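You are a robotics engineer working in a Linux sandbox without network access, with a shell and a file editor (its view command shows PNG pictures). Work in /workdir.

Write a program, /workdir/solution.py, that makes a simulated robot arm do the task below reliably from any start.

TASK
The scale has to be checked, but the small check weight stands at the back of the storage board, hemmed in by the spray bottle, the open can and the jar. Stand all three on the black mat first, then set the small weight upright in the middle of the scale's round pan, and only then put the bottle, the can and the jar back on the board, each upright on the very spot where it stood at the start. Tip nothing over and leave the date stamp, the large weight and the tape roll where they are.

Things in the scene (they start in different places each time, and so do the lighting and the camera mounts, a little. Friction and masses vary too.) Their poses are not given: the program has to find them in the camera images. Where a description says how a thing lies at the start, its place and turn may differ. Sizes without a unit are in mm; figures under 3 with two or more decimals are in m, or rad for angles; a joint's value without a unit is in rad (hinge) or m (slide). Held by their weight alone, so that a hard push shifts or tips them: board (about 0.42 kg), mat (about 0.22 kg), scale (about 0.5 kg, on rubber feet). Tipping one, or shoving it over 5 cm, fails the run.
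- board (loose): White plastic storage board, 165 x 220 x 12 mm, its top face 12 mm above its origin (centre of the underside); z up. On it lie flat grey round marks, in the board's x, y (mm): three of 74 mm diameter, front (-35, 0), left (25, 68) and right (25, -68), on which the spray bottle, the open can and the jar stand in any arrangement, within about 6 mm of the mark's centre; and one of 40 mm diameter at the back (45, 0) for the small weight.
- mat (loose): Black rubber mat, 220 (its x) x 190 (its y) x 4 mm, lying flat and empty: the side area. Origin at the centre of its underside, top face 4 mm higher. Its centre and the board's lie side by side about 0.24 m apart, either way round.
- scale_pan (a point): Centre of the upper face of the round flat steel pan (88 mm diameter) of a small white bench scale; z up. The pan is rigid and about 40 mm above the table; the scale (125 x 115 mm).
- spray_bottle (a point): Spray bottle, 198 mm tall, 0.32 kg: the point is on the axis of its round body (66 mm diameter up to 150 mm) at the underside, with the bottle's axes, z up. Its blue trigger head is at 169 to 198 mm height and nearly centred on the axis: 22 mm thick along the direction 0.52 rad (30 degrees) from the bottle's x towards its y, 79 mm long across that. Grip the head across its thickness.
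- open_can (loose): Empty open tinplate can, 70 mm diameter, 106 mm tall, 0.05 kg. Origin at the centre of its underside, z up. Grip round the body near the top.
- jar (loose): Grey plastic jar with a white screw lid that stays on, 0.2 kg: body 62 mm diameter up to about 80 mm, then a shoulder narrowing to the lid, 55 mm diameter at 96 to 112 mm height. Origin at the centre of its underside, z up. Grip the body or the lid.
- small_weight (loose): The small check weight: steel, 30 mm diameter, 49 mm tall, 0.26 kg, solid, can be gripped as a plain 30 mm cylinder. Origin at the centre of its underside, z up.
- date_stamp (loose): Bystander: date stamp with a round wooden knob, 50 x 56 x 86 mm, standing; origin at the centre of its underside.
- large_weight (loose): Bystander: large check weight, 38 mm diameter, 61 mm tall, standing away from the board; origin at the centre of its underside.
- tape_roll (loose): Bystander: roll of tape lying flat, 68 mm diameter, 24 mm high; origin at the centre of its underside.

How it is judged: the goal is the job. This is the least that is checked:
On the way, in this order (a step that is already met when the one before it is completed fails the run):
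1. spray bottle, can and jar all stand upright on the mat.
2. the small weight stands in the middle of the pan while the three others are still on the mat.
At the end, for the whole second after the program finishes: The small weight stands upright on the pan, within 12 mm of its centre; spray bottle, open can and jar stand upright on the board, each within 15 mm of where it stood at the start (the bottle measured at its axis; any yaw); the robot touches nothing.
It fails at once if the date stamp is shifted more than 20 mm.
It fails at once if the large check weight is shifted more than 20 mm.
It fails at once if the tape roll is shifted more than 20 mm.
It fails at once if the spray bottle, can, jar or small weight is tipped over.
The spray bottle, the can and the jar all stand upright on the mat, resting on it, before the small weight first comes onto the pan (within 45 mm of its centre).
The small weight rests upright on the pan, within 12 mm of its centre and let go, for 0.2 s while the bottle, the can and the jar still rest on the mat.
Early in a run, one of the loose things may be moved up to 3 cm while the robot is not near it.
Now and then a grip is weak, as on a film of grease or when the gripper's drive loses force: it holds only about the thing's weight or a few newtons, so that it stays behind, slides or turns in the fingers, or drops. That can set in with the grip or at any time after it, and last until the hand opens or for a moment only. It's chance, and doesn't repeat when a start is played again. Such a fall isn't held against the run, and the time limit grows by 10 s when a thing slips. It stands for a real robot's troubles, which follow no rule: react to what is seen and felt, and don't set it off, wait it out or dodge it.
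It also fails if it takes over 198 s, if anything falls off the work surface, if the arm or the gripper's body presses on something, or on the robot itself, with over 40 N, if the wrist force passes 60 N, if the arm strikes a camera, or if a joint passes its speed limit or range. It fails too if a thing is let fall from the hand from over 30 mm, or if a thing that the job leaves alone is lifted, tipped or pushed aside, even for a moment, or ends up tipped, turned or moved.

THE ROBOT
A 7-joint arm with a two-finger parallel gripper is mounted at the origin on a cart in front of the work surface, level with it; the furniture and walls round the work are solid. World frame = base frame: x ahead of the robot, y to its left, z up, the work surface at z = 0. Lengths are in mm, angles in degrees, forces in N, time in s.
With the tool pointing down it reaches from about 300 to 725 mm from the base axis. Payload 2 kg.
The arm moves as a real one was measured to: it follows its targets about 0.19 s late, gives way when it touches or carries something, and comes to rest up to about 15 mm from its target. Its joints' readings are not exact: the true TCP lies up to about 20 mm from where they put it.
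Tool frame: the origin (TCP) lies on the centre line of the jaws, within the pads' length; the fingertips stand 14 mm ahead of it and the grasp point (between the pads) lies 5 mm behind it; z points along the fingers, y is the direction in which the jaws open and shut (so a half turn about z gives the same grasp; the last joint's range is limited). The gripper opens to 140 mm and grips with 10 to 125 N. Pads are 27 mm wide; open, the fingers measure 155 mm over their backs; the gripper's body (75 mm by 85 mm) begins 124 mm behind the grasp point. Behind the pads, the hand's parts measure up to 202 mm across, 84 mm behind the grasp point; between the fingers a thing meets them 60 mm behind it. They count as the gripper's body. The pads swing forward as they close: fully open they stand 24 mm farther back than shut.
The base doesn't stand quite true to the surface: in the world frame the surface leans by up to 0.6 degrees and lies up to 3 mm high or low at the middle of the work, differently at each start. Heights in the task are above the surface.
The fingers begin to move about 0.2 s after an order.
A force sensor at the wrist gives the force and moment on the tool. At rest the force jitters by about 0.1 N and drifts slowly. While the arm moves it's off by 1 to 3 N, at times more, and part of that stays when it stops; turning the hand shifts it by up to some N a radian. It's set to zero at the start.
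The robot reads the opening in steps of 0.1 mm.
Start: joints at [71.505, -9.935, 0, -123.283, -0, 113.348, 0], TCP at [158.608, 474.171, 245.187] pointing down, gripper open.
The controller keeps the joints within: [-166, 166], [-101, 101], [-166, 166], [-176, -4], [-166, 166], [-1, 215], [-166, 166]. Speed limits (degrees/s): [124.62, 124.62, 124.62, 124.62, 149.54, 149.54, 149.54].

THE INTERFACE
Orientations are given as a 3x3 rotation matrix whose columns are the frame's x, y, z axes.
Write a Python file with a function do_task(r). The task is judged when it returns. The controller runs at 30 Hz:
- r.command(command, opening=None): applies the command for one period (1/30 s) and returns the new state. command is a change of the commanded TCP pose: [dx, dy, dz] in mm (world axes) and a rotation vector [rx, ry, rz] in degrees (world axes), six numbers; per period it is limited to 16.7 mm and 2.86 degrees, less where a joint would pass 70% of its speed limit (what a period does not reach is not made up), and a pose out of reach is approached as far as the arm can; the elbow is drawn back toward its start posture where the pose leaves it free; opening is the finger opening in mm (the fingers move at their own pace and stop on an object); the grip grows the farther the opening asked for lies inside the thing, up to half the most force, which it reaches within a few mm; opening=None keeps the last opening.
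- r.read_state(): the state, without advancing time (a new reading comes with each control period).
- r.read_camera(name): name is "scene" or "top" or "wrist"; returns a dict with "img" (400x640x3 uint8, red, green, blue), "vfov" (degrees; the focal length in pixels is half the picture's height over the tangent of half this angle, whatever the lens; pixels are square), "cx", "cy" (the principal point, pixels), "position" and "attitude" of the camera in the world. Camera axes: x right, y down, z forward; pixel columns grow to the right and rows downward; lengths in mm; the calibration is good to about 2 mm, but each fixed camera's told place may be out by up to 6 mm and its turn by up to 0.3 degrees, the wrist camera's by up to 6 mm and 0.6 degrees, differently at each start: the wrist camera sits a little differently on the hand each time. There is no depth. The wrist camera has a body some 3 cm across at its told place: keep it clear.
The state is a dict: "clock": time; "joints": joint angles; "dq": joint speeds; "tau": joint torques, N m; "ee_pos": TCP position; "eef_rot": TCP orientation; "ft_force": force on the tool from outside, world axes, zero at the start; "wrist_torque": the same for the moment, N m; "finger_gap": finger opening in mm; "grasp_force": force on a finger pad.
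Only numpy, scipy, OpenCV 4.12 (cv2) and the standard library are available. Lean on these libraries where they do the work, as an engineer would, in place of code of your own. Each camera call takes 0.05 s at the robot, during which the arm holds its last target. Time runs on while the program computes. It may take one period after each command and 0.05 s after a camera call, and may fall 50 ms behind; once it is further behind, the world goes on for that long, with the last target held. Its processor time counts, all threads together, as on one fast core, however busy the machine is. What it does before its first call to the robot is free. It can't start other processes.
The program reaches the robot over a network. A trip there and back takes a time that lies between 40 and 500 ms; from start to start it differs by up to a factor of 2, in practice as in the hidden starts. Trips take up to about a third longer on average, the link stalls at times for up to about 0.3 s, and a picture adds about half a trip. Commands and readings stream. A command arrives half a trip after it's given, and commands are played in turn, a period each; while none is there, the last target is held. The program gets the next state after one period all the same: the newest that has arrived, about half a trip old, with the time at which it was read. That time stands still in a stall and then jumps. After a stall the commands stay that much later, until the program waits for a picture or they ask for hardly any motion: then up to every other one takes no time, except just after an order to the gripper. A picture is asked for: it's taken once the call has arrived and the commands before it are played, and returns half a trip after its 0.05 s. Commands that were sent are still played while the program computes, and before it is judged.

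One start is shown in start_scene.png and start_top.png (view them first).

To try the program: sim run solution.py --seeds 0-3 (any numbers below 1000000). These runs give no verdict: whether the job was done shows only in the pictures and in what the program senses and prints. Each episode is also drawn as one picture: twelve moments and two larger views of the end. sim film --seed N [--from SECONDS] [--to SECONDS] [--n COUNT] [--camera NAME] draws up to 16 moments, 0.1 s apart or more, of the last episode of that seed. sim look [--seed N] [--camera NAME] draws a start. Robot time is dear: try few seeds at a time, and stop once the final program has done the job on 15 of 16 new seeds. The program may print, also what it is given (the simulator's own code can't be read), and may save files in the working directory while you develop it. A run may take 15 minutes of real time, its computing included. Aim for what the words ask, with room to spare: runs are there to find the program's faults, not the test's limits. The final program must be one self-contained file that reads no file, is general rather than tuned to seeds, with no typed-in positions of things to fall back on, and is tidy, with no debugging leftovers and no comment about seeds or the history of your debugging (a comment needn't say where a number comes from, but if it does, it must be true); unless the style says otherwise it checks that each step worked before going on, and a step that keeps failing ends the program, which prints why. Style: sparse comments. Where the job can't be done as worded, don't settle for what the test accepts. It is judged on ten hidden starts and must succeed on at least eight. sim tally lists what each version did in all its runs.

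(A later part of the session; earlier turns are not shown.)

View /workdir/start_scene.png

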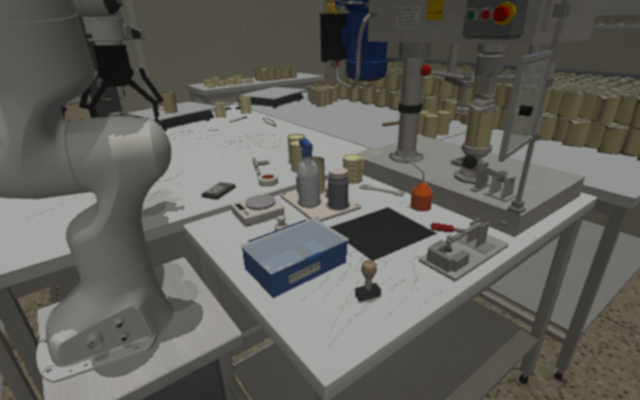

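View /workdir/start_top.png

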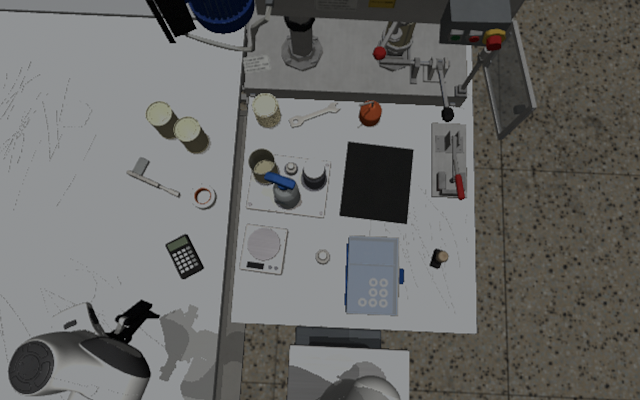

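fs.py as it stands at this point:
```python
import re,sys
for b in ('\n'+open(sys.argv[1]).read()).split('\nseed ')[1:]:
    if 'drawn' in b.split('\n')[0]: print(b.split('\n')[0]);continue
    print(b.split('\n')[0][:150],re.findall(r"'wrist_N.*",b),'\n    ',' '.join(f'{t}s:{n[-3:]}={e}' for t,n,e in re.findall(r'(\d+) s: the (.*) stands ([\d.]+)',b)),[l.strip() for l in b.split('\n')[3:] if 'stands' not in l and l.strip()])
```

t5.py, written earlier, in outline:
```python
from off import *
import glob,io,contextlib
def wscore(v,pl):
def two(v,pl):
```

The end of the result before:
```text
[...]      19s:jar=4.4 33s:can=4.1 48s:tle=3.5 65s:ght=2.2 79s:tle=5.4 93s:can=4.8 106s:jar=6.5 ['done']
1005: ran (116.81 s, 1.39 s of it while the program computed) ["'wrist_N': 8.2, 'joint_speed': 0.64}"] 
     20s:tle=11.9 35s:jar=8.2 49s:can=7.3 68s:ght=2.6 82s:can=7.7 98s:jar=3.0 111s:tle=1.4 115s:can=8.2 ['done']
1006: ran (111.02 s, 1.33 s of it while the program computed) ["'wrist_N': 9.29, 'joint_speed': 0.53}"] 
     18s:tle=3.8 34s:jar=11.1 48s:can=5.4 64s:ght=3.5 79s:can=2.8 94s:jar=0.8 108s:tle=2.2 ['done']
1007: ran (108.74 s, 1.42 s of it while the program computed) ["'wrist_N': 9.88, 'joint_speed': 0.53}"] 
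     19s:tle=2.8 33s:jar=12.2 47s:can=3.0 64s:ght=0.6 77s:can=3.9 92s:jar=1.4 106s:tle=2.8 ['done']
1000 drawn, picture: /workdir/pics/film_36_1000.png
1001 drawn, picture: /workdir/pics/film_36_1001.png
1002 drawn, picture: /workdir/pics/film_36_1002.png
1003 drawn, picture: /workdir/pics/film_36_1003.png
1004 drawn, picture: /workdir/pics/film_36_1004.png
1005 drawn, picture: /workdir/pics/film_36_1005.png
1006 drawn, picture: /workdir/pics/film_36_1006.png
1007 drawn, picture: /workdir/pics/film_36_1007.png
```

```bash
cd /workdir; cat > chk.py <<'E'
import re,sys,subprocess,cv2,numpy as np
txt=open(sys.argv[1]).read(); cols=[]
def pic(a): return cv2.imread(subprocess.run(['sim']+a.split(),capture_output=True,text=True).stdout.split()[-1])
for b in ('\n'+txt).split('\nseed ')[1:]:
    if 'drawn' in b.split('\n')[0]: continue
    s=b.split(':')[0]; T=float(re.search(r'\(([\d.]+) s',b)[1]); m=re.search(r'(\d+) s: the small weight stands',b); t=float(m[1]) if m else T
    a=pic(f'look --seed {s} --camera top')[110:310,230:470]
    w=pic(f'film --seed {s} --from {t+1.3} --to {t+1.4} --n 1 --camera wrist')
    k=pic(f'film --seed {s} --from {t-.2} --to {t-.1} --n 1 --camera wrist')
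    e=cv2.imread(re.search(rf'seed {s} drawn, picture: (\S+)',txt)[1])[675:1125,0:600]
    def R(i,h): return cv2.resize(i,(h*i.shape[1]//i.shape[0],h),interpolation=cv2.INTER_AREA)
    H,W=k.shape[:2]
    row=np.hstack([R(cv2.convertScaleAbs(a,alpha=1.4),240),R(k[H//4:H*2//3,W*3//8:W*5//8],240),R(w,240),R(e[100:330,170:470],240)]); cv2.putText(row,s,(0,230),0,.6,(0,0,255),2); cols.append(row)
if len(cols)%2: cols.append(cols[0]*0)
cv2.imwrite('m.png',np.vstack(cols))
E
python3 chk.py f1.txt
```

View /workdir/m.png

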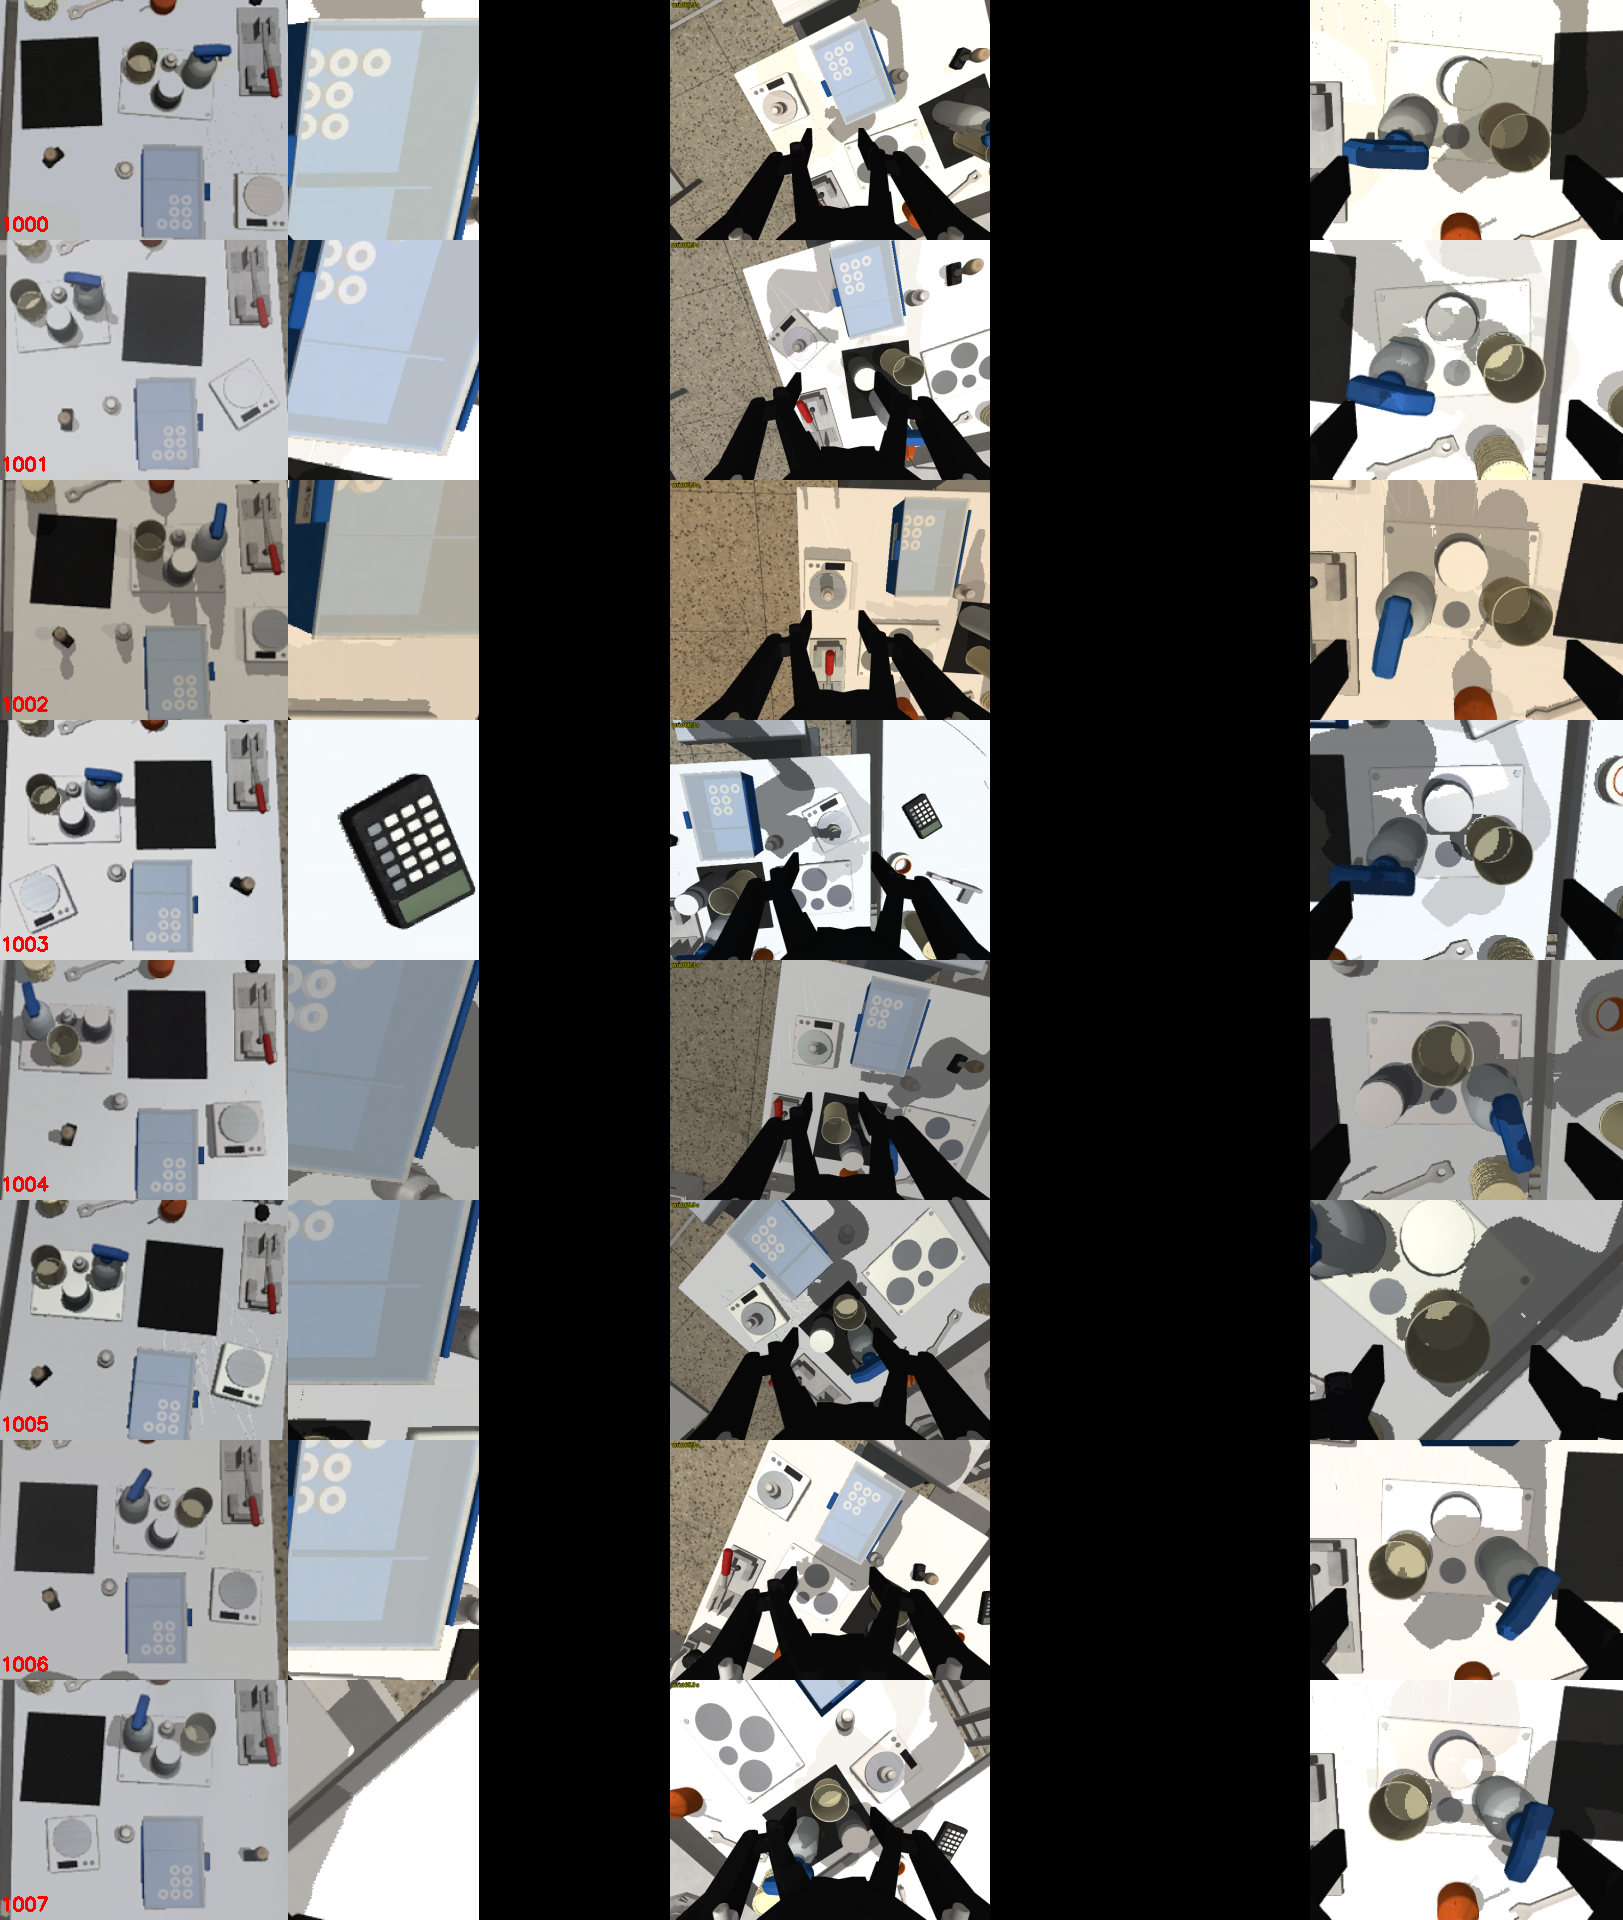

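```bash
cd /workdir; python3 - <<'E'
s=open('chk.py').read()
s=s.replace("w=pic(f'film --seed {s} --from {t+1.3} --to {t+1.4} --n 1 --camera wrist')","t3=float(re.findall(r'(\\d+) s: the .* stands',b)[2]); w=pic(f'film --seed {s} --from {t3+.3} --to {t3+.4} --n 1 --camera wrist'); w=w[40:380,130:510]")
s=s.replace("k[H//4:H*2//3,W*3//8:W*5//8]","k[150:320,245:415]").replace("{t-.2} --to {t-.1}","{t-.4} --to {t-.3}")
s=s.replace("cv2.imwrite('m.png',np.vstack(cols))","cv2.imwrite('m.png',np.vstack([np.hstack(cols[i:i+2]) for i in range(0,len(cols),2)]))")
open('chk.py','w').write(s)
E
python3 chk.py f1.txt
```

View /workdir/m.png

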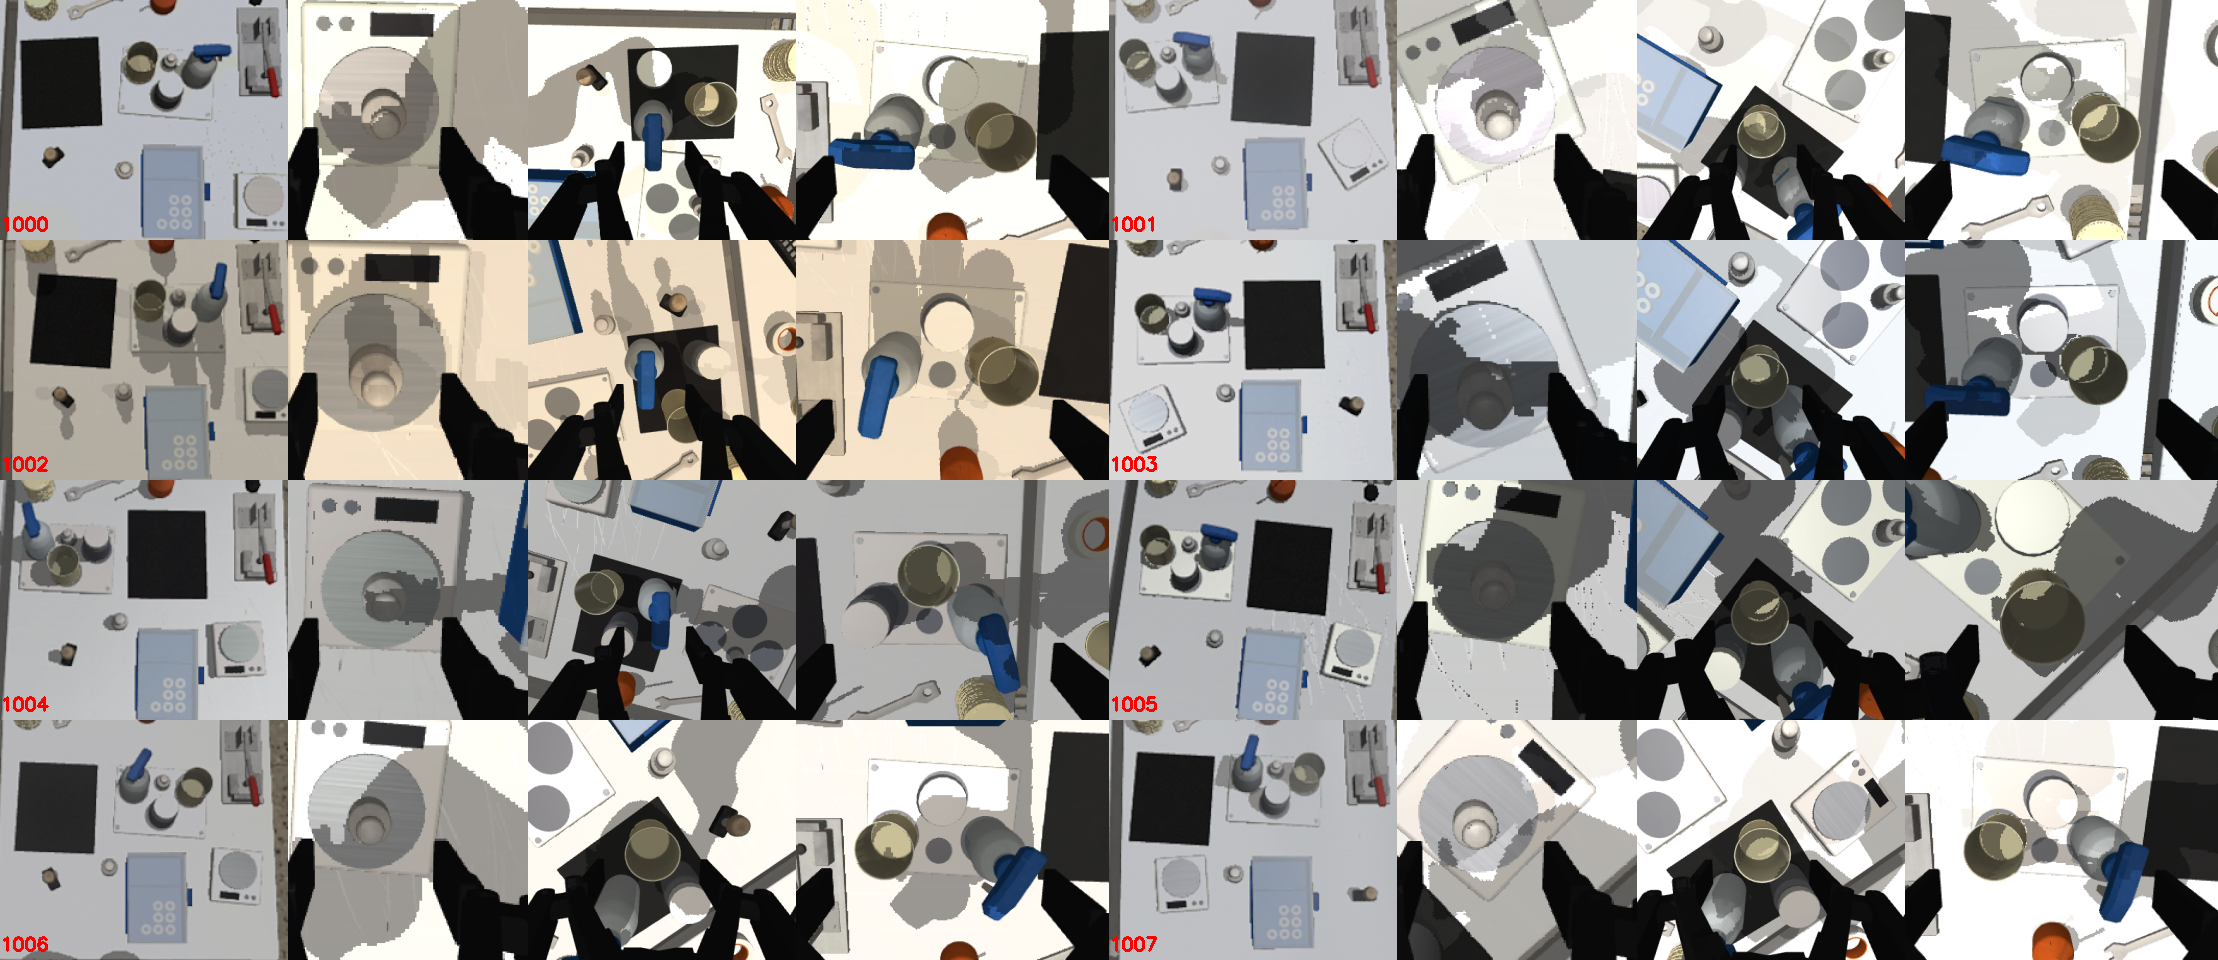

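```bash
cd /workdir; sim run solution.py --seeds 1008-1015 > f2.txt; python3 fs.py f2.txt | grep -v drawn; python3 chk.py f2.txt
```

View /workdir/m.png

```text
1008: ran (125.01 s, 1.71 s of it while the program computed) ["'wrist_N': 21.52, 'joint_speed': 0.53}"] 
     20s:can=8.0 35s:tle=4.1 50s:jar=12.6 77s:ght=5.4 92s:jar=3.3 108s:tle=5.1 121s:can=3.7 ['56 s: the small weight is not held', 'done']
1009: ran (111.72 s, 1.34 s of it while the program computed) ["'wrist_N': 10.41, 'joint_speed': 0.58}"] 
     19s:can=1.8 32s:jar=1.3 47s:tle=3.2 62s:ght=2.7 78s:tle=5.6 94s:jar=2.2 108s:can=7.1 ['done']
1010: ran (125.73 s, 1.33 s of it while the program computed) ["'wrist_N': 10.07, 'joint_speed': 0.47}"] 
     19s:jar=10.0 34s:tle=6.5 48s:can=0.4 78s:ght=1.5 93s:can=5.7 108s:tle=2.9 122s:jar=5.9 ['done']
1011: ran (2.23 s, 0.64 s of it while the program computed) ["'wrist_N': 0.04, 'joint_speed': 0.0}"] 
      ['stopped: the mat or the scale is not to be seen']
1012: ran (111.82 s, 1.4 s of it while the program computed) ["'wrist_N': 11.37, 'joint_speed': 0.6}"] 
     19s:can=1.9 33s:jar=5.5 48s:tle=1.8 66s:ght=1.6 82s:tle=5.7 96s:jar=3.1 108s:can=1.6 ['done']
1013: ran (112.35 s, 1.24 s of it while the program computed) ["'wrist_N': 11.17, 'joint_speed': 0.56}"] 
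     20s:tle=7.6 33s:jar=3.2 48s:can=1.6 64s:ght=1.4 78s:can=4.6 95s:jar=4.0 109s:tle=4.7 ['done']
1014: ran (121.07 s, 1.48 s of it while the program computed) ["'wrist_N': 10.34, 'joint_speed': 0.51}"] 
     18s:can=7.3 33s:tle=3.5 47s:jar=3.2 75s:ght=1.7 89s:jar=4.3 105s:tle=1.9 117s:can=2.3 ['done']
1015: ran (109.72 s, 1.45 s of it while the program computed) ["'wrist_N': 10.81, 'joint_speed': 0.47}"] 
     18s:jar=5.9 33s:tle=4.2 47s:can=2.9 64s:ght=1.2 78s:can=3.1 93s:tle=1.1 106s:jar=6.8 ['done']
Traceback (most recent call last):
  File "/workdir/chk.py", line 8, in <module>
    t3=float(re.findall(r'(\d+) s: the .* stands',b)[2]); w=pic(f'film --seed {s} --from {t3+.3} --to {t3+.4} --n 1 --camera wrist'); w=w[40:380,130:510]
             ~~~~~~~~~~~~~~~~~~~~~~~~~~~~~~~~~~~~~~~^^^
IndexError: list index out of range
```

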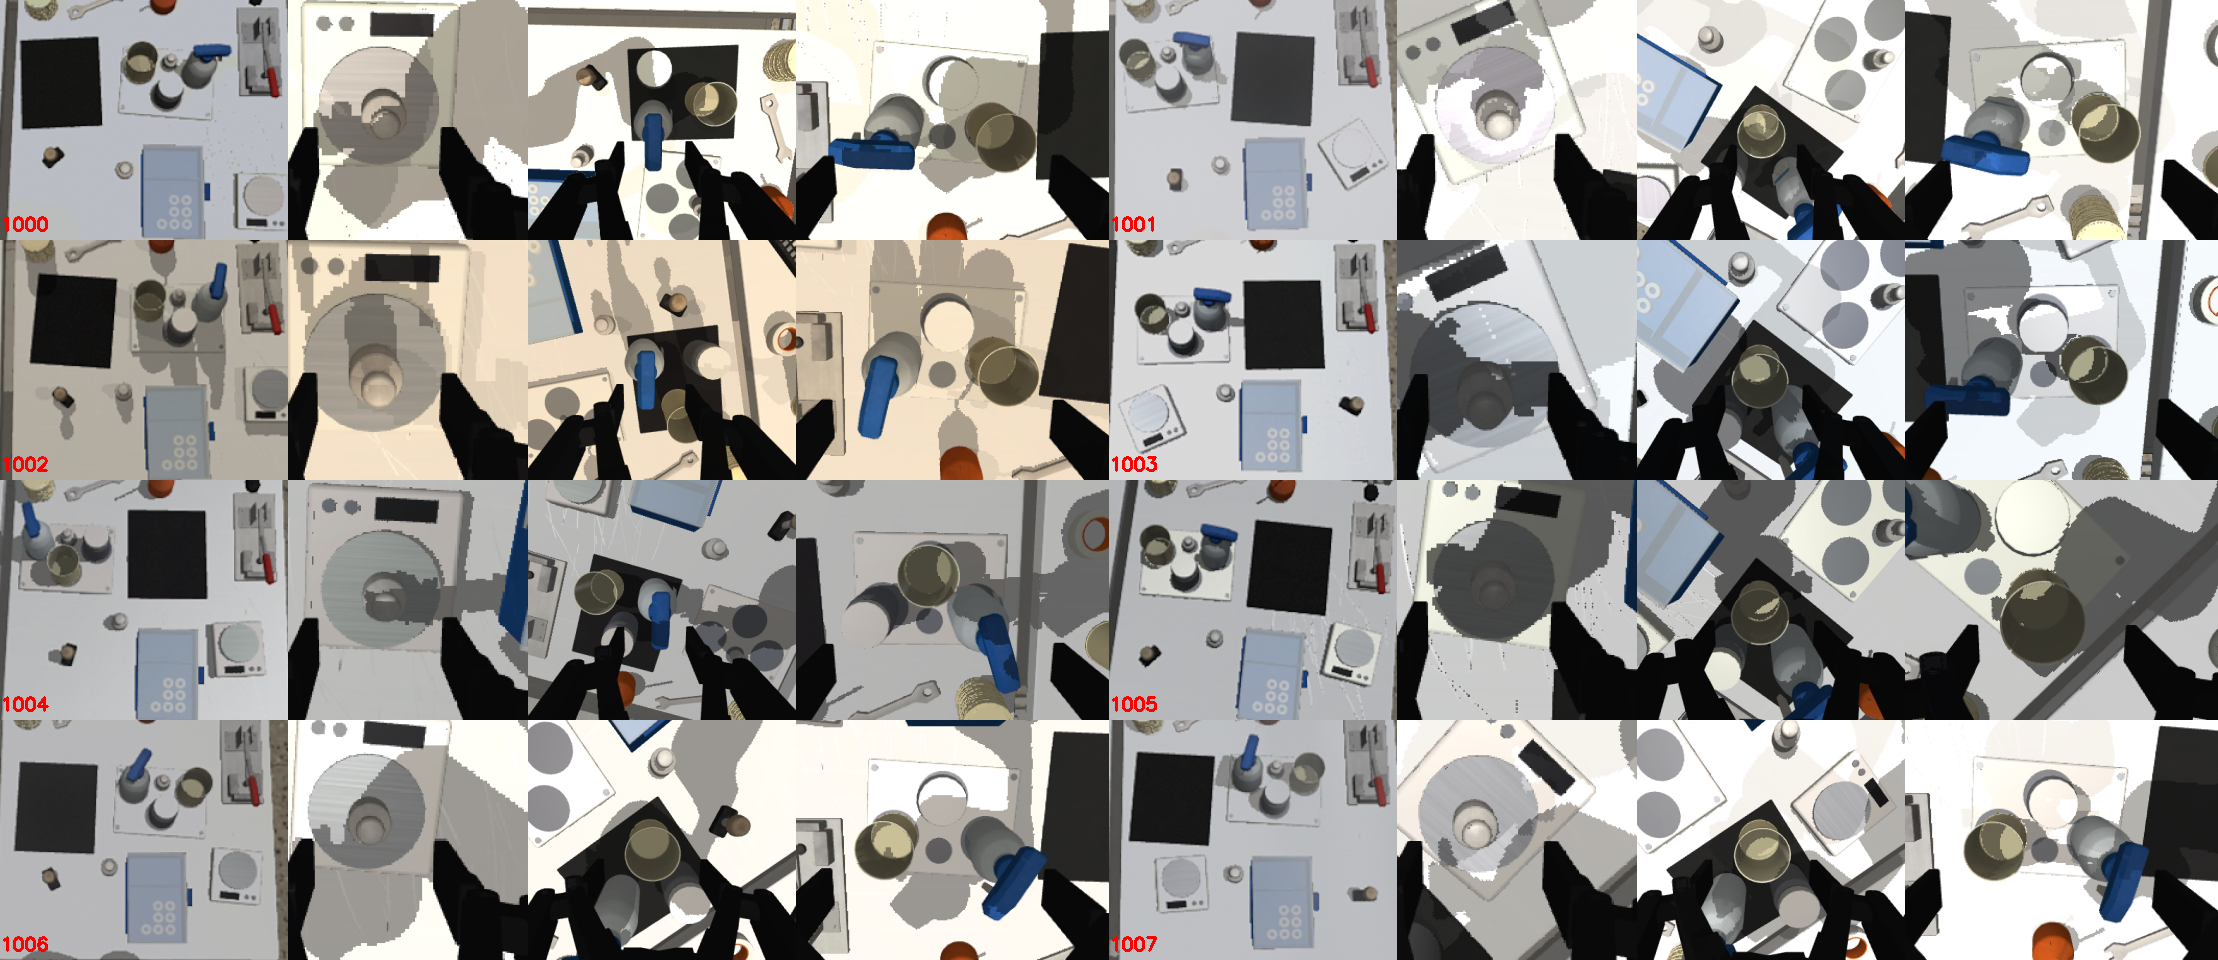

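```bash
cd /workdir; sed -i "s/if 'drawn' in b.split('\\\\n')\[0\]: continue/if 'drawn' in b.split('\\\\n')[0] or 'done' not in b: continue/" chk.py; python3 chk.py f2.txt; cp m.png m2.png; a=$(sim look --seed 1011 --camera top | cut -d' ' -f2); cp $a L/top_1011.png; b=$(sim film --seed 1008 --from 52 --to 58 --n 12 --camera wrist | cut -d' ' -f2); python3 -c "
import cv2,numpy as np
a=cv2.resize(cv2.imread('$a'),(1200,750),interpolation=cv2.INTER_CUBIC);cv2.imwrite('m.png',np.vstack([a,cv2.imread('$b')]))"
```

View /workdir/m.png

View /workdir/m2.png

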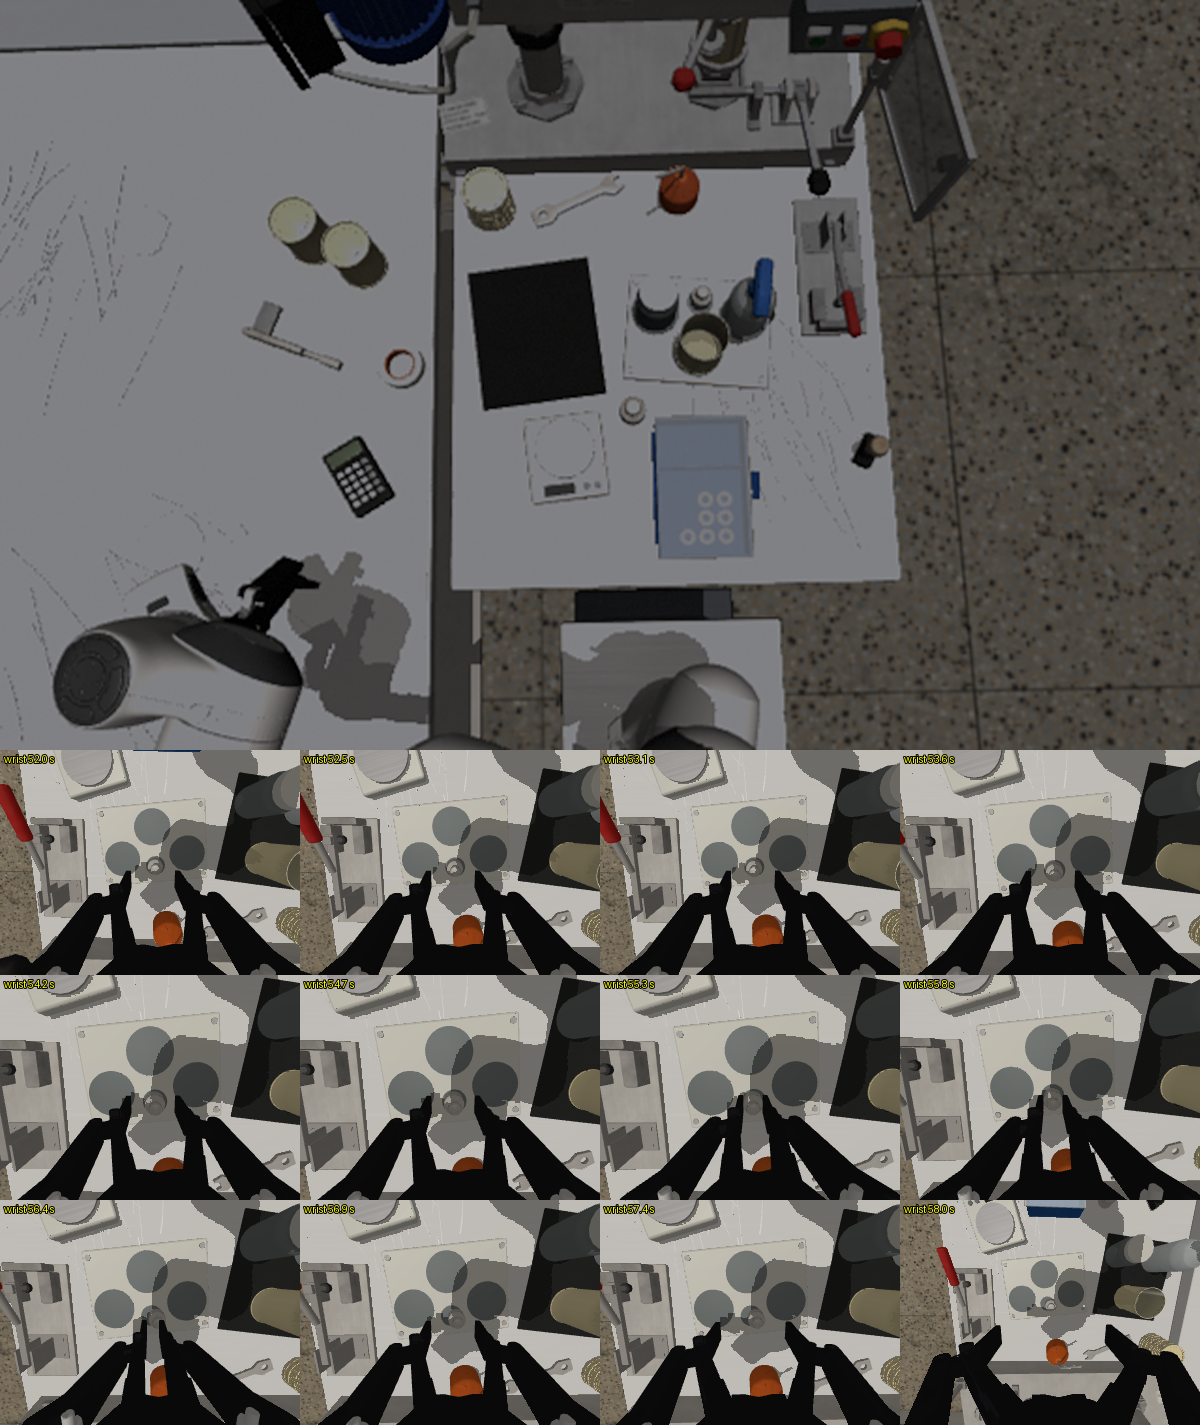

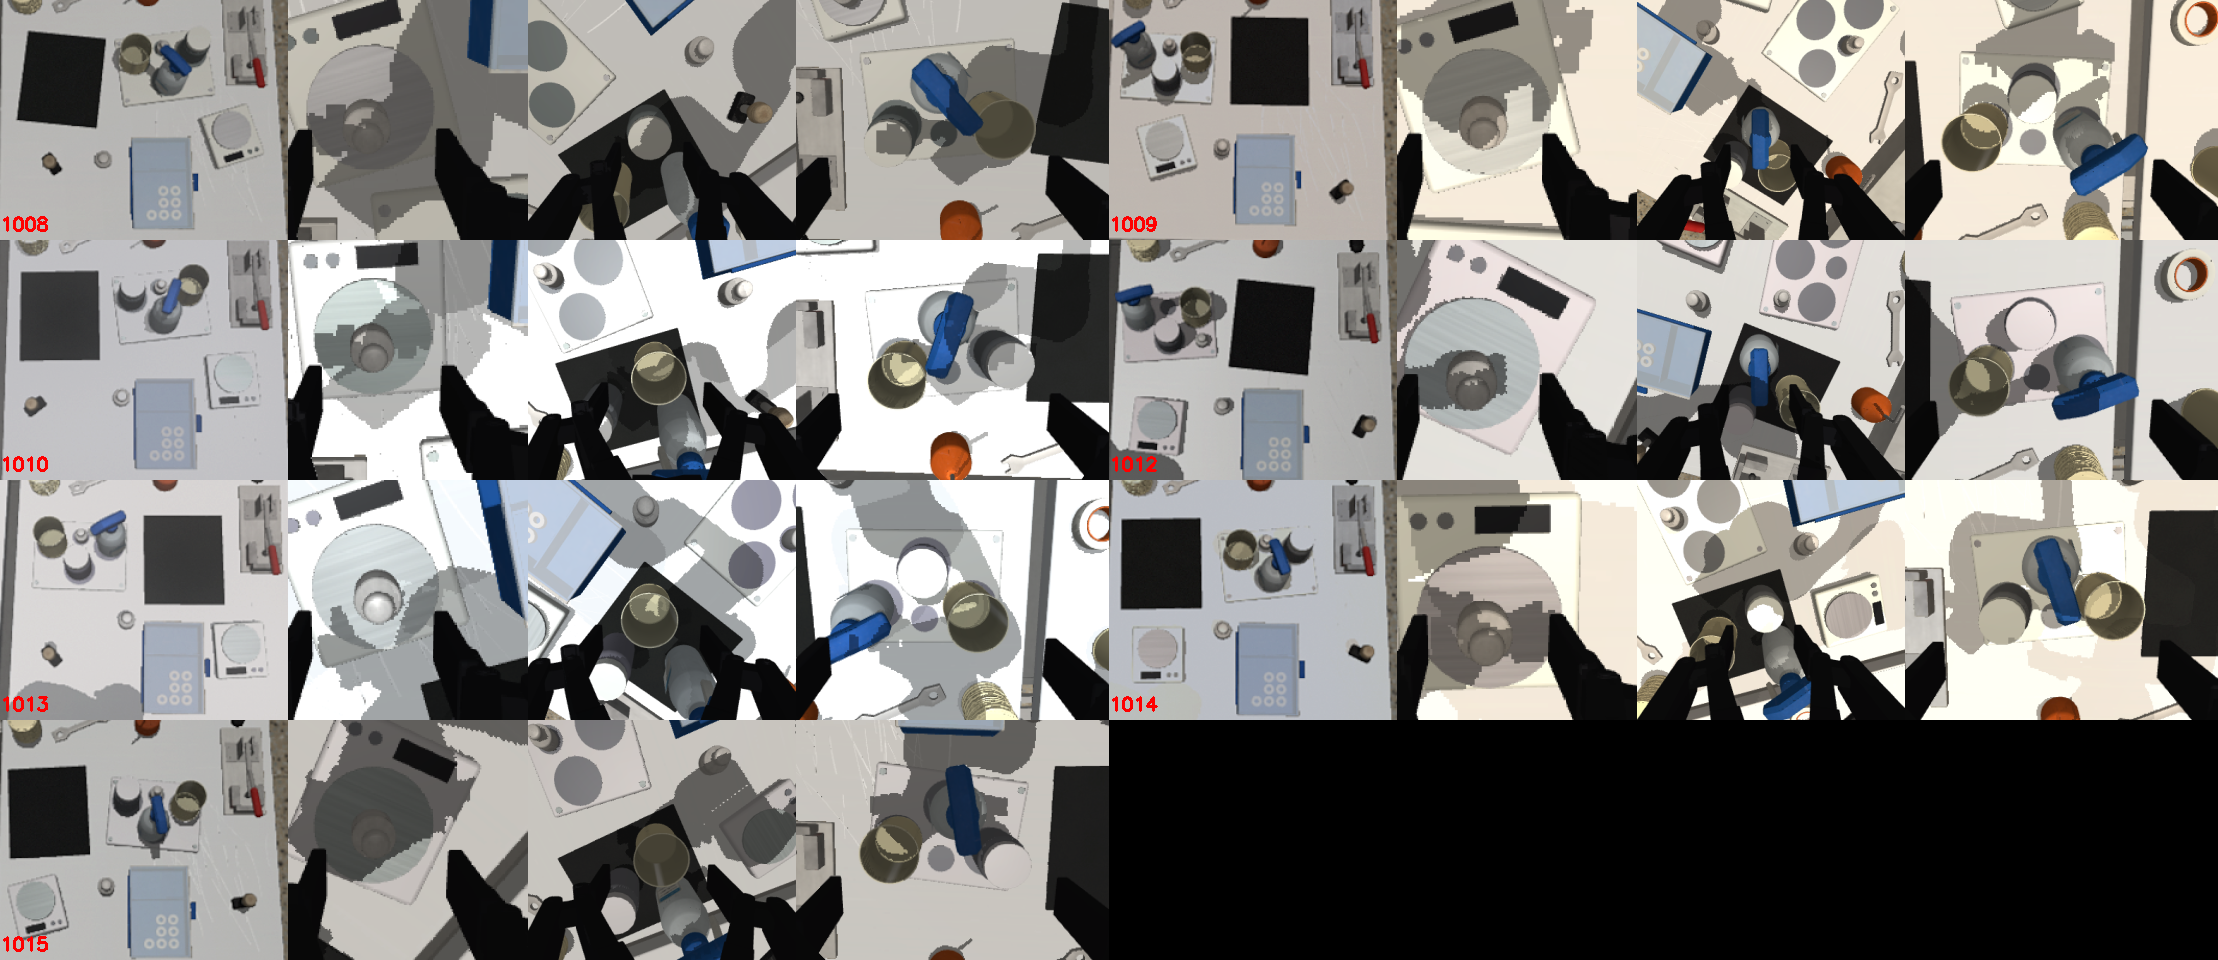

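```bash
cd /workdir; for s in $(seq 220 339); do f=$(sim look --seed $s --camera top | cut -d' ' -f2); mv $f L/top_$s.png; done; cat > t8.py <<'E'
from t5 import *
c0=pickle.load(open('d/p0.pkl','rb'))['top'];bad=0
for s in [1011]+list(range(100,340)):
    top=View(dict(c0,img=cv2.imread(f'L/top_{s}.png')[...,::-1]))
    mat = find_mat(top, grid(np.arange(400, 750, 5), np.arange(-350, 400, 5), [0]), np.arange(-24, 25, 3))
    F,b,yaw,pl=three(top,np.vstack([around(mat.place + [0, 240 * k, BOARD_TOP], 130, 4) for k in (-1, 1)]))
    D=np.sort([distance(F[i].place,F[i-1].place) for i in range(3)])
    places = grid(np.arange(250, 560, 3), np.arange(-380, 380, 3), [0])
    pan = find_pan(top, places[(distance(places, b) > 130) & (distance(places, mat.place) > 140)])
    sh=np.array([x.share*100 for x in [mat,*F,pan]])
    if s==1011 or abs(D-[90,90,136]).max()>16 or sh.min()<45 or sh[-1]<56 or not 100<abs(pan.place[1])<320 or not 330<pan.place[0]<510: print(s,D,sh,mat.place,round(mat.yaw),pan.place)
E
python3 t8.py
```

```text
1011 [ 83.6  89.5 133.9] [100.   83.3  62.5  72.9  31.9] [600.8 192.7   0. ] 8 [561.7 380.6   0. ]
177 [ 83.6  87.7 126.7] [100.   93.3  65.3  80.6  55.6] [569.8 215.8   0. ] 6 [ 404.2 -225.1    0. ]
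316 [ 84.5  93.2 132.7] [100.   96.7  65.3  44.1  79.2] [635.8 -46.2   0. ] 6 [457.5 200.1   0. ]
```

```bash
cd /workdir; grep -n -E "DBG|seed|open\(|pickle" solution.py; grep -n "print(" solution.py; grep -n "#" solution.py | cut -c1-130; wc -l solution.py; sim tally | tail -25; mkdir -p scratch; mv L d *.txt m*.png a1.py chk.py dev.py fs.py off.py p?.py run.py show.py t?.py u.py vis.py *.sh scratch/; rm -rf __pycache__; ls
```

```text
726:                print(f"{arm.state['clock']:.0f} s: the {thing.name} is not held")
740:        print(f"{arm.state['clock']:.0f} s: the {thing.name} stands {miss:.1f} mm from its place")
769:        print("done")
771:        print("stopped:", why)
18:TRAVEL = 255.0        # TCP height at which the fingers clear the bottle
19:OVER_CLUTTER = 100.0  # height of the small weight's underside on its way to the scale
20:FIRM = 15.0           # N on a pad, below which a grip is taken anew
21:SURE = 0.3            # least share of an outline that must be found
66:# ---------------------------------------------------------------- vision
102:        # Edge direction as a doubled angle, its strength saturated so that shade matters little.
259:# ---------------------------------------------------------------- arm
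274:    FRICTION = 4.0    # mm by which the arm stops short of its target
275:    STIFFNESS = 0.45  # N/mm
343:            if not tries_left or not 0 < np.linalg.norm(error) < 22:  # farther off, it is blocked
385:# ---------------------------------------------------------------- planning
446:# ---------------------------------------------------------------- the job
453:    girth: float    # radius of what the hand can meet
455:    width: float    # between the pads
456:    overlap: float  # from the thing's top down to the fingertips
458:    load: float     # N
480:        self.suspects = []  # other places where the small weight may stand
510:        # From straight above, an error in the hand's tilt does not show as one of height.
534:        # The weight is not always on its mark, and the bottle may hide the mark.
554:        deepest = np.clip(back_row + 12 - self.mat.place[0], 15, 45)  # a machine overhangs the back
649:        # Just high enough for a thing that stays behind to leave the fingers.
660:        lead = 3 * outward(goal) - 4 * sideways  # the arm falls short outward and overshoots sideways
676:        # The arm drifts outward on the way down.
733:                for opening in np.linspace(thing.width - 5, thing.width + 8, 20):  # slowly, or it rocks
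771 solution.py
version 1, p0.py: 1 runs, on seeds 0; peak wrist force 0 N, highest fall 0 mm, largest shift of a thing to be left alone 2 mm
version 2, p1.py: 2 runs, on seeds 0-1; peak wrist force 2 N, highest fall 0 mm, largest shift of a thing to be left alone 2 mm
version 3, p2.py: 1 runs, on seeds 0; peak wrist force 7 N, highest fall 0 mm, largest shift of a thing to be left alone 2 mm
version 4, run.py: 1 runs, on seeds 0; peak wrist force 15 N, highest fall 0 mm, largest shift of a thing to be left alone 278 mm
version 5, run.py: 4 runs, on seeds 1-4; peak wrist force 11 N, highest fall 0 mm, largest shift of a thing to be left alone 9 mm
version 6, run.py: 8 runs, on seeds 5-12; peak wrist force 42 N, highest fall 0 mm, largest shift of a thing to be left alone 300 mm
version 7, run.py: 4 runs, on seeds 11-12,124,141; peak wrist force 12 N, highest fall 0 mm, largest shift of a thing to be left alone 6 mm
version 8, run.py: 3 runs, on seeds 13-15; peak wrist force 9 N, highest fall 20 mm, largest shift of a thing to be left alone 224 mm
version 9, run.py: 3 runs, on seeds 13-15; peak wrist force 14 N, highest fall 10 mm, largest shift of a thing to be left alone 8 mm
version 10, run.py: 1 runs, on seeds 0; peak wrist force 8 N, highest fall 65 mm, largest shift of a thing to be left alone 293 mm
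version 11, solution.py as it stands: 16 runs, on seeds 1000-1015; peak wrist force 22 N, highest fall 0 mm, largest shift of a thing to be left alone 9 mm
pics
scratch
solution.py
start_scene.png
start_top.png
```

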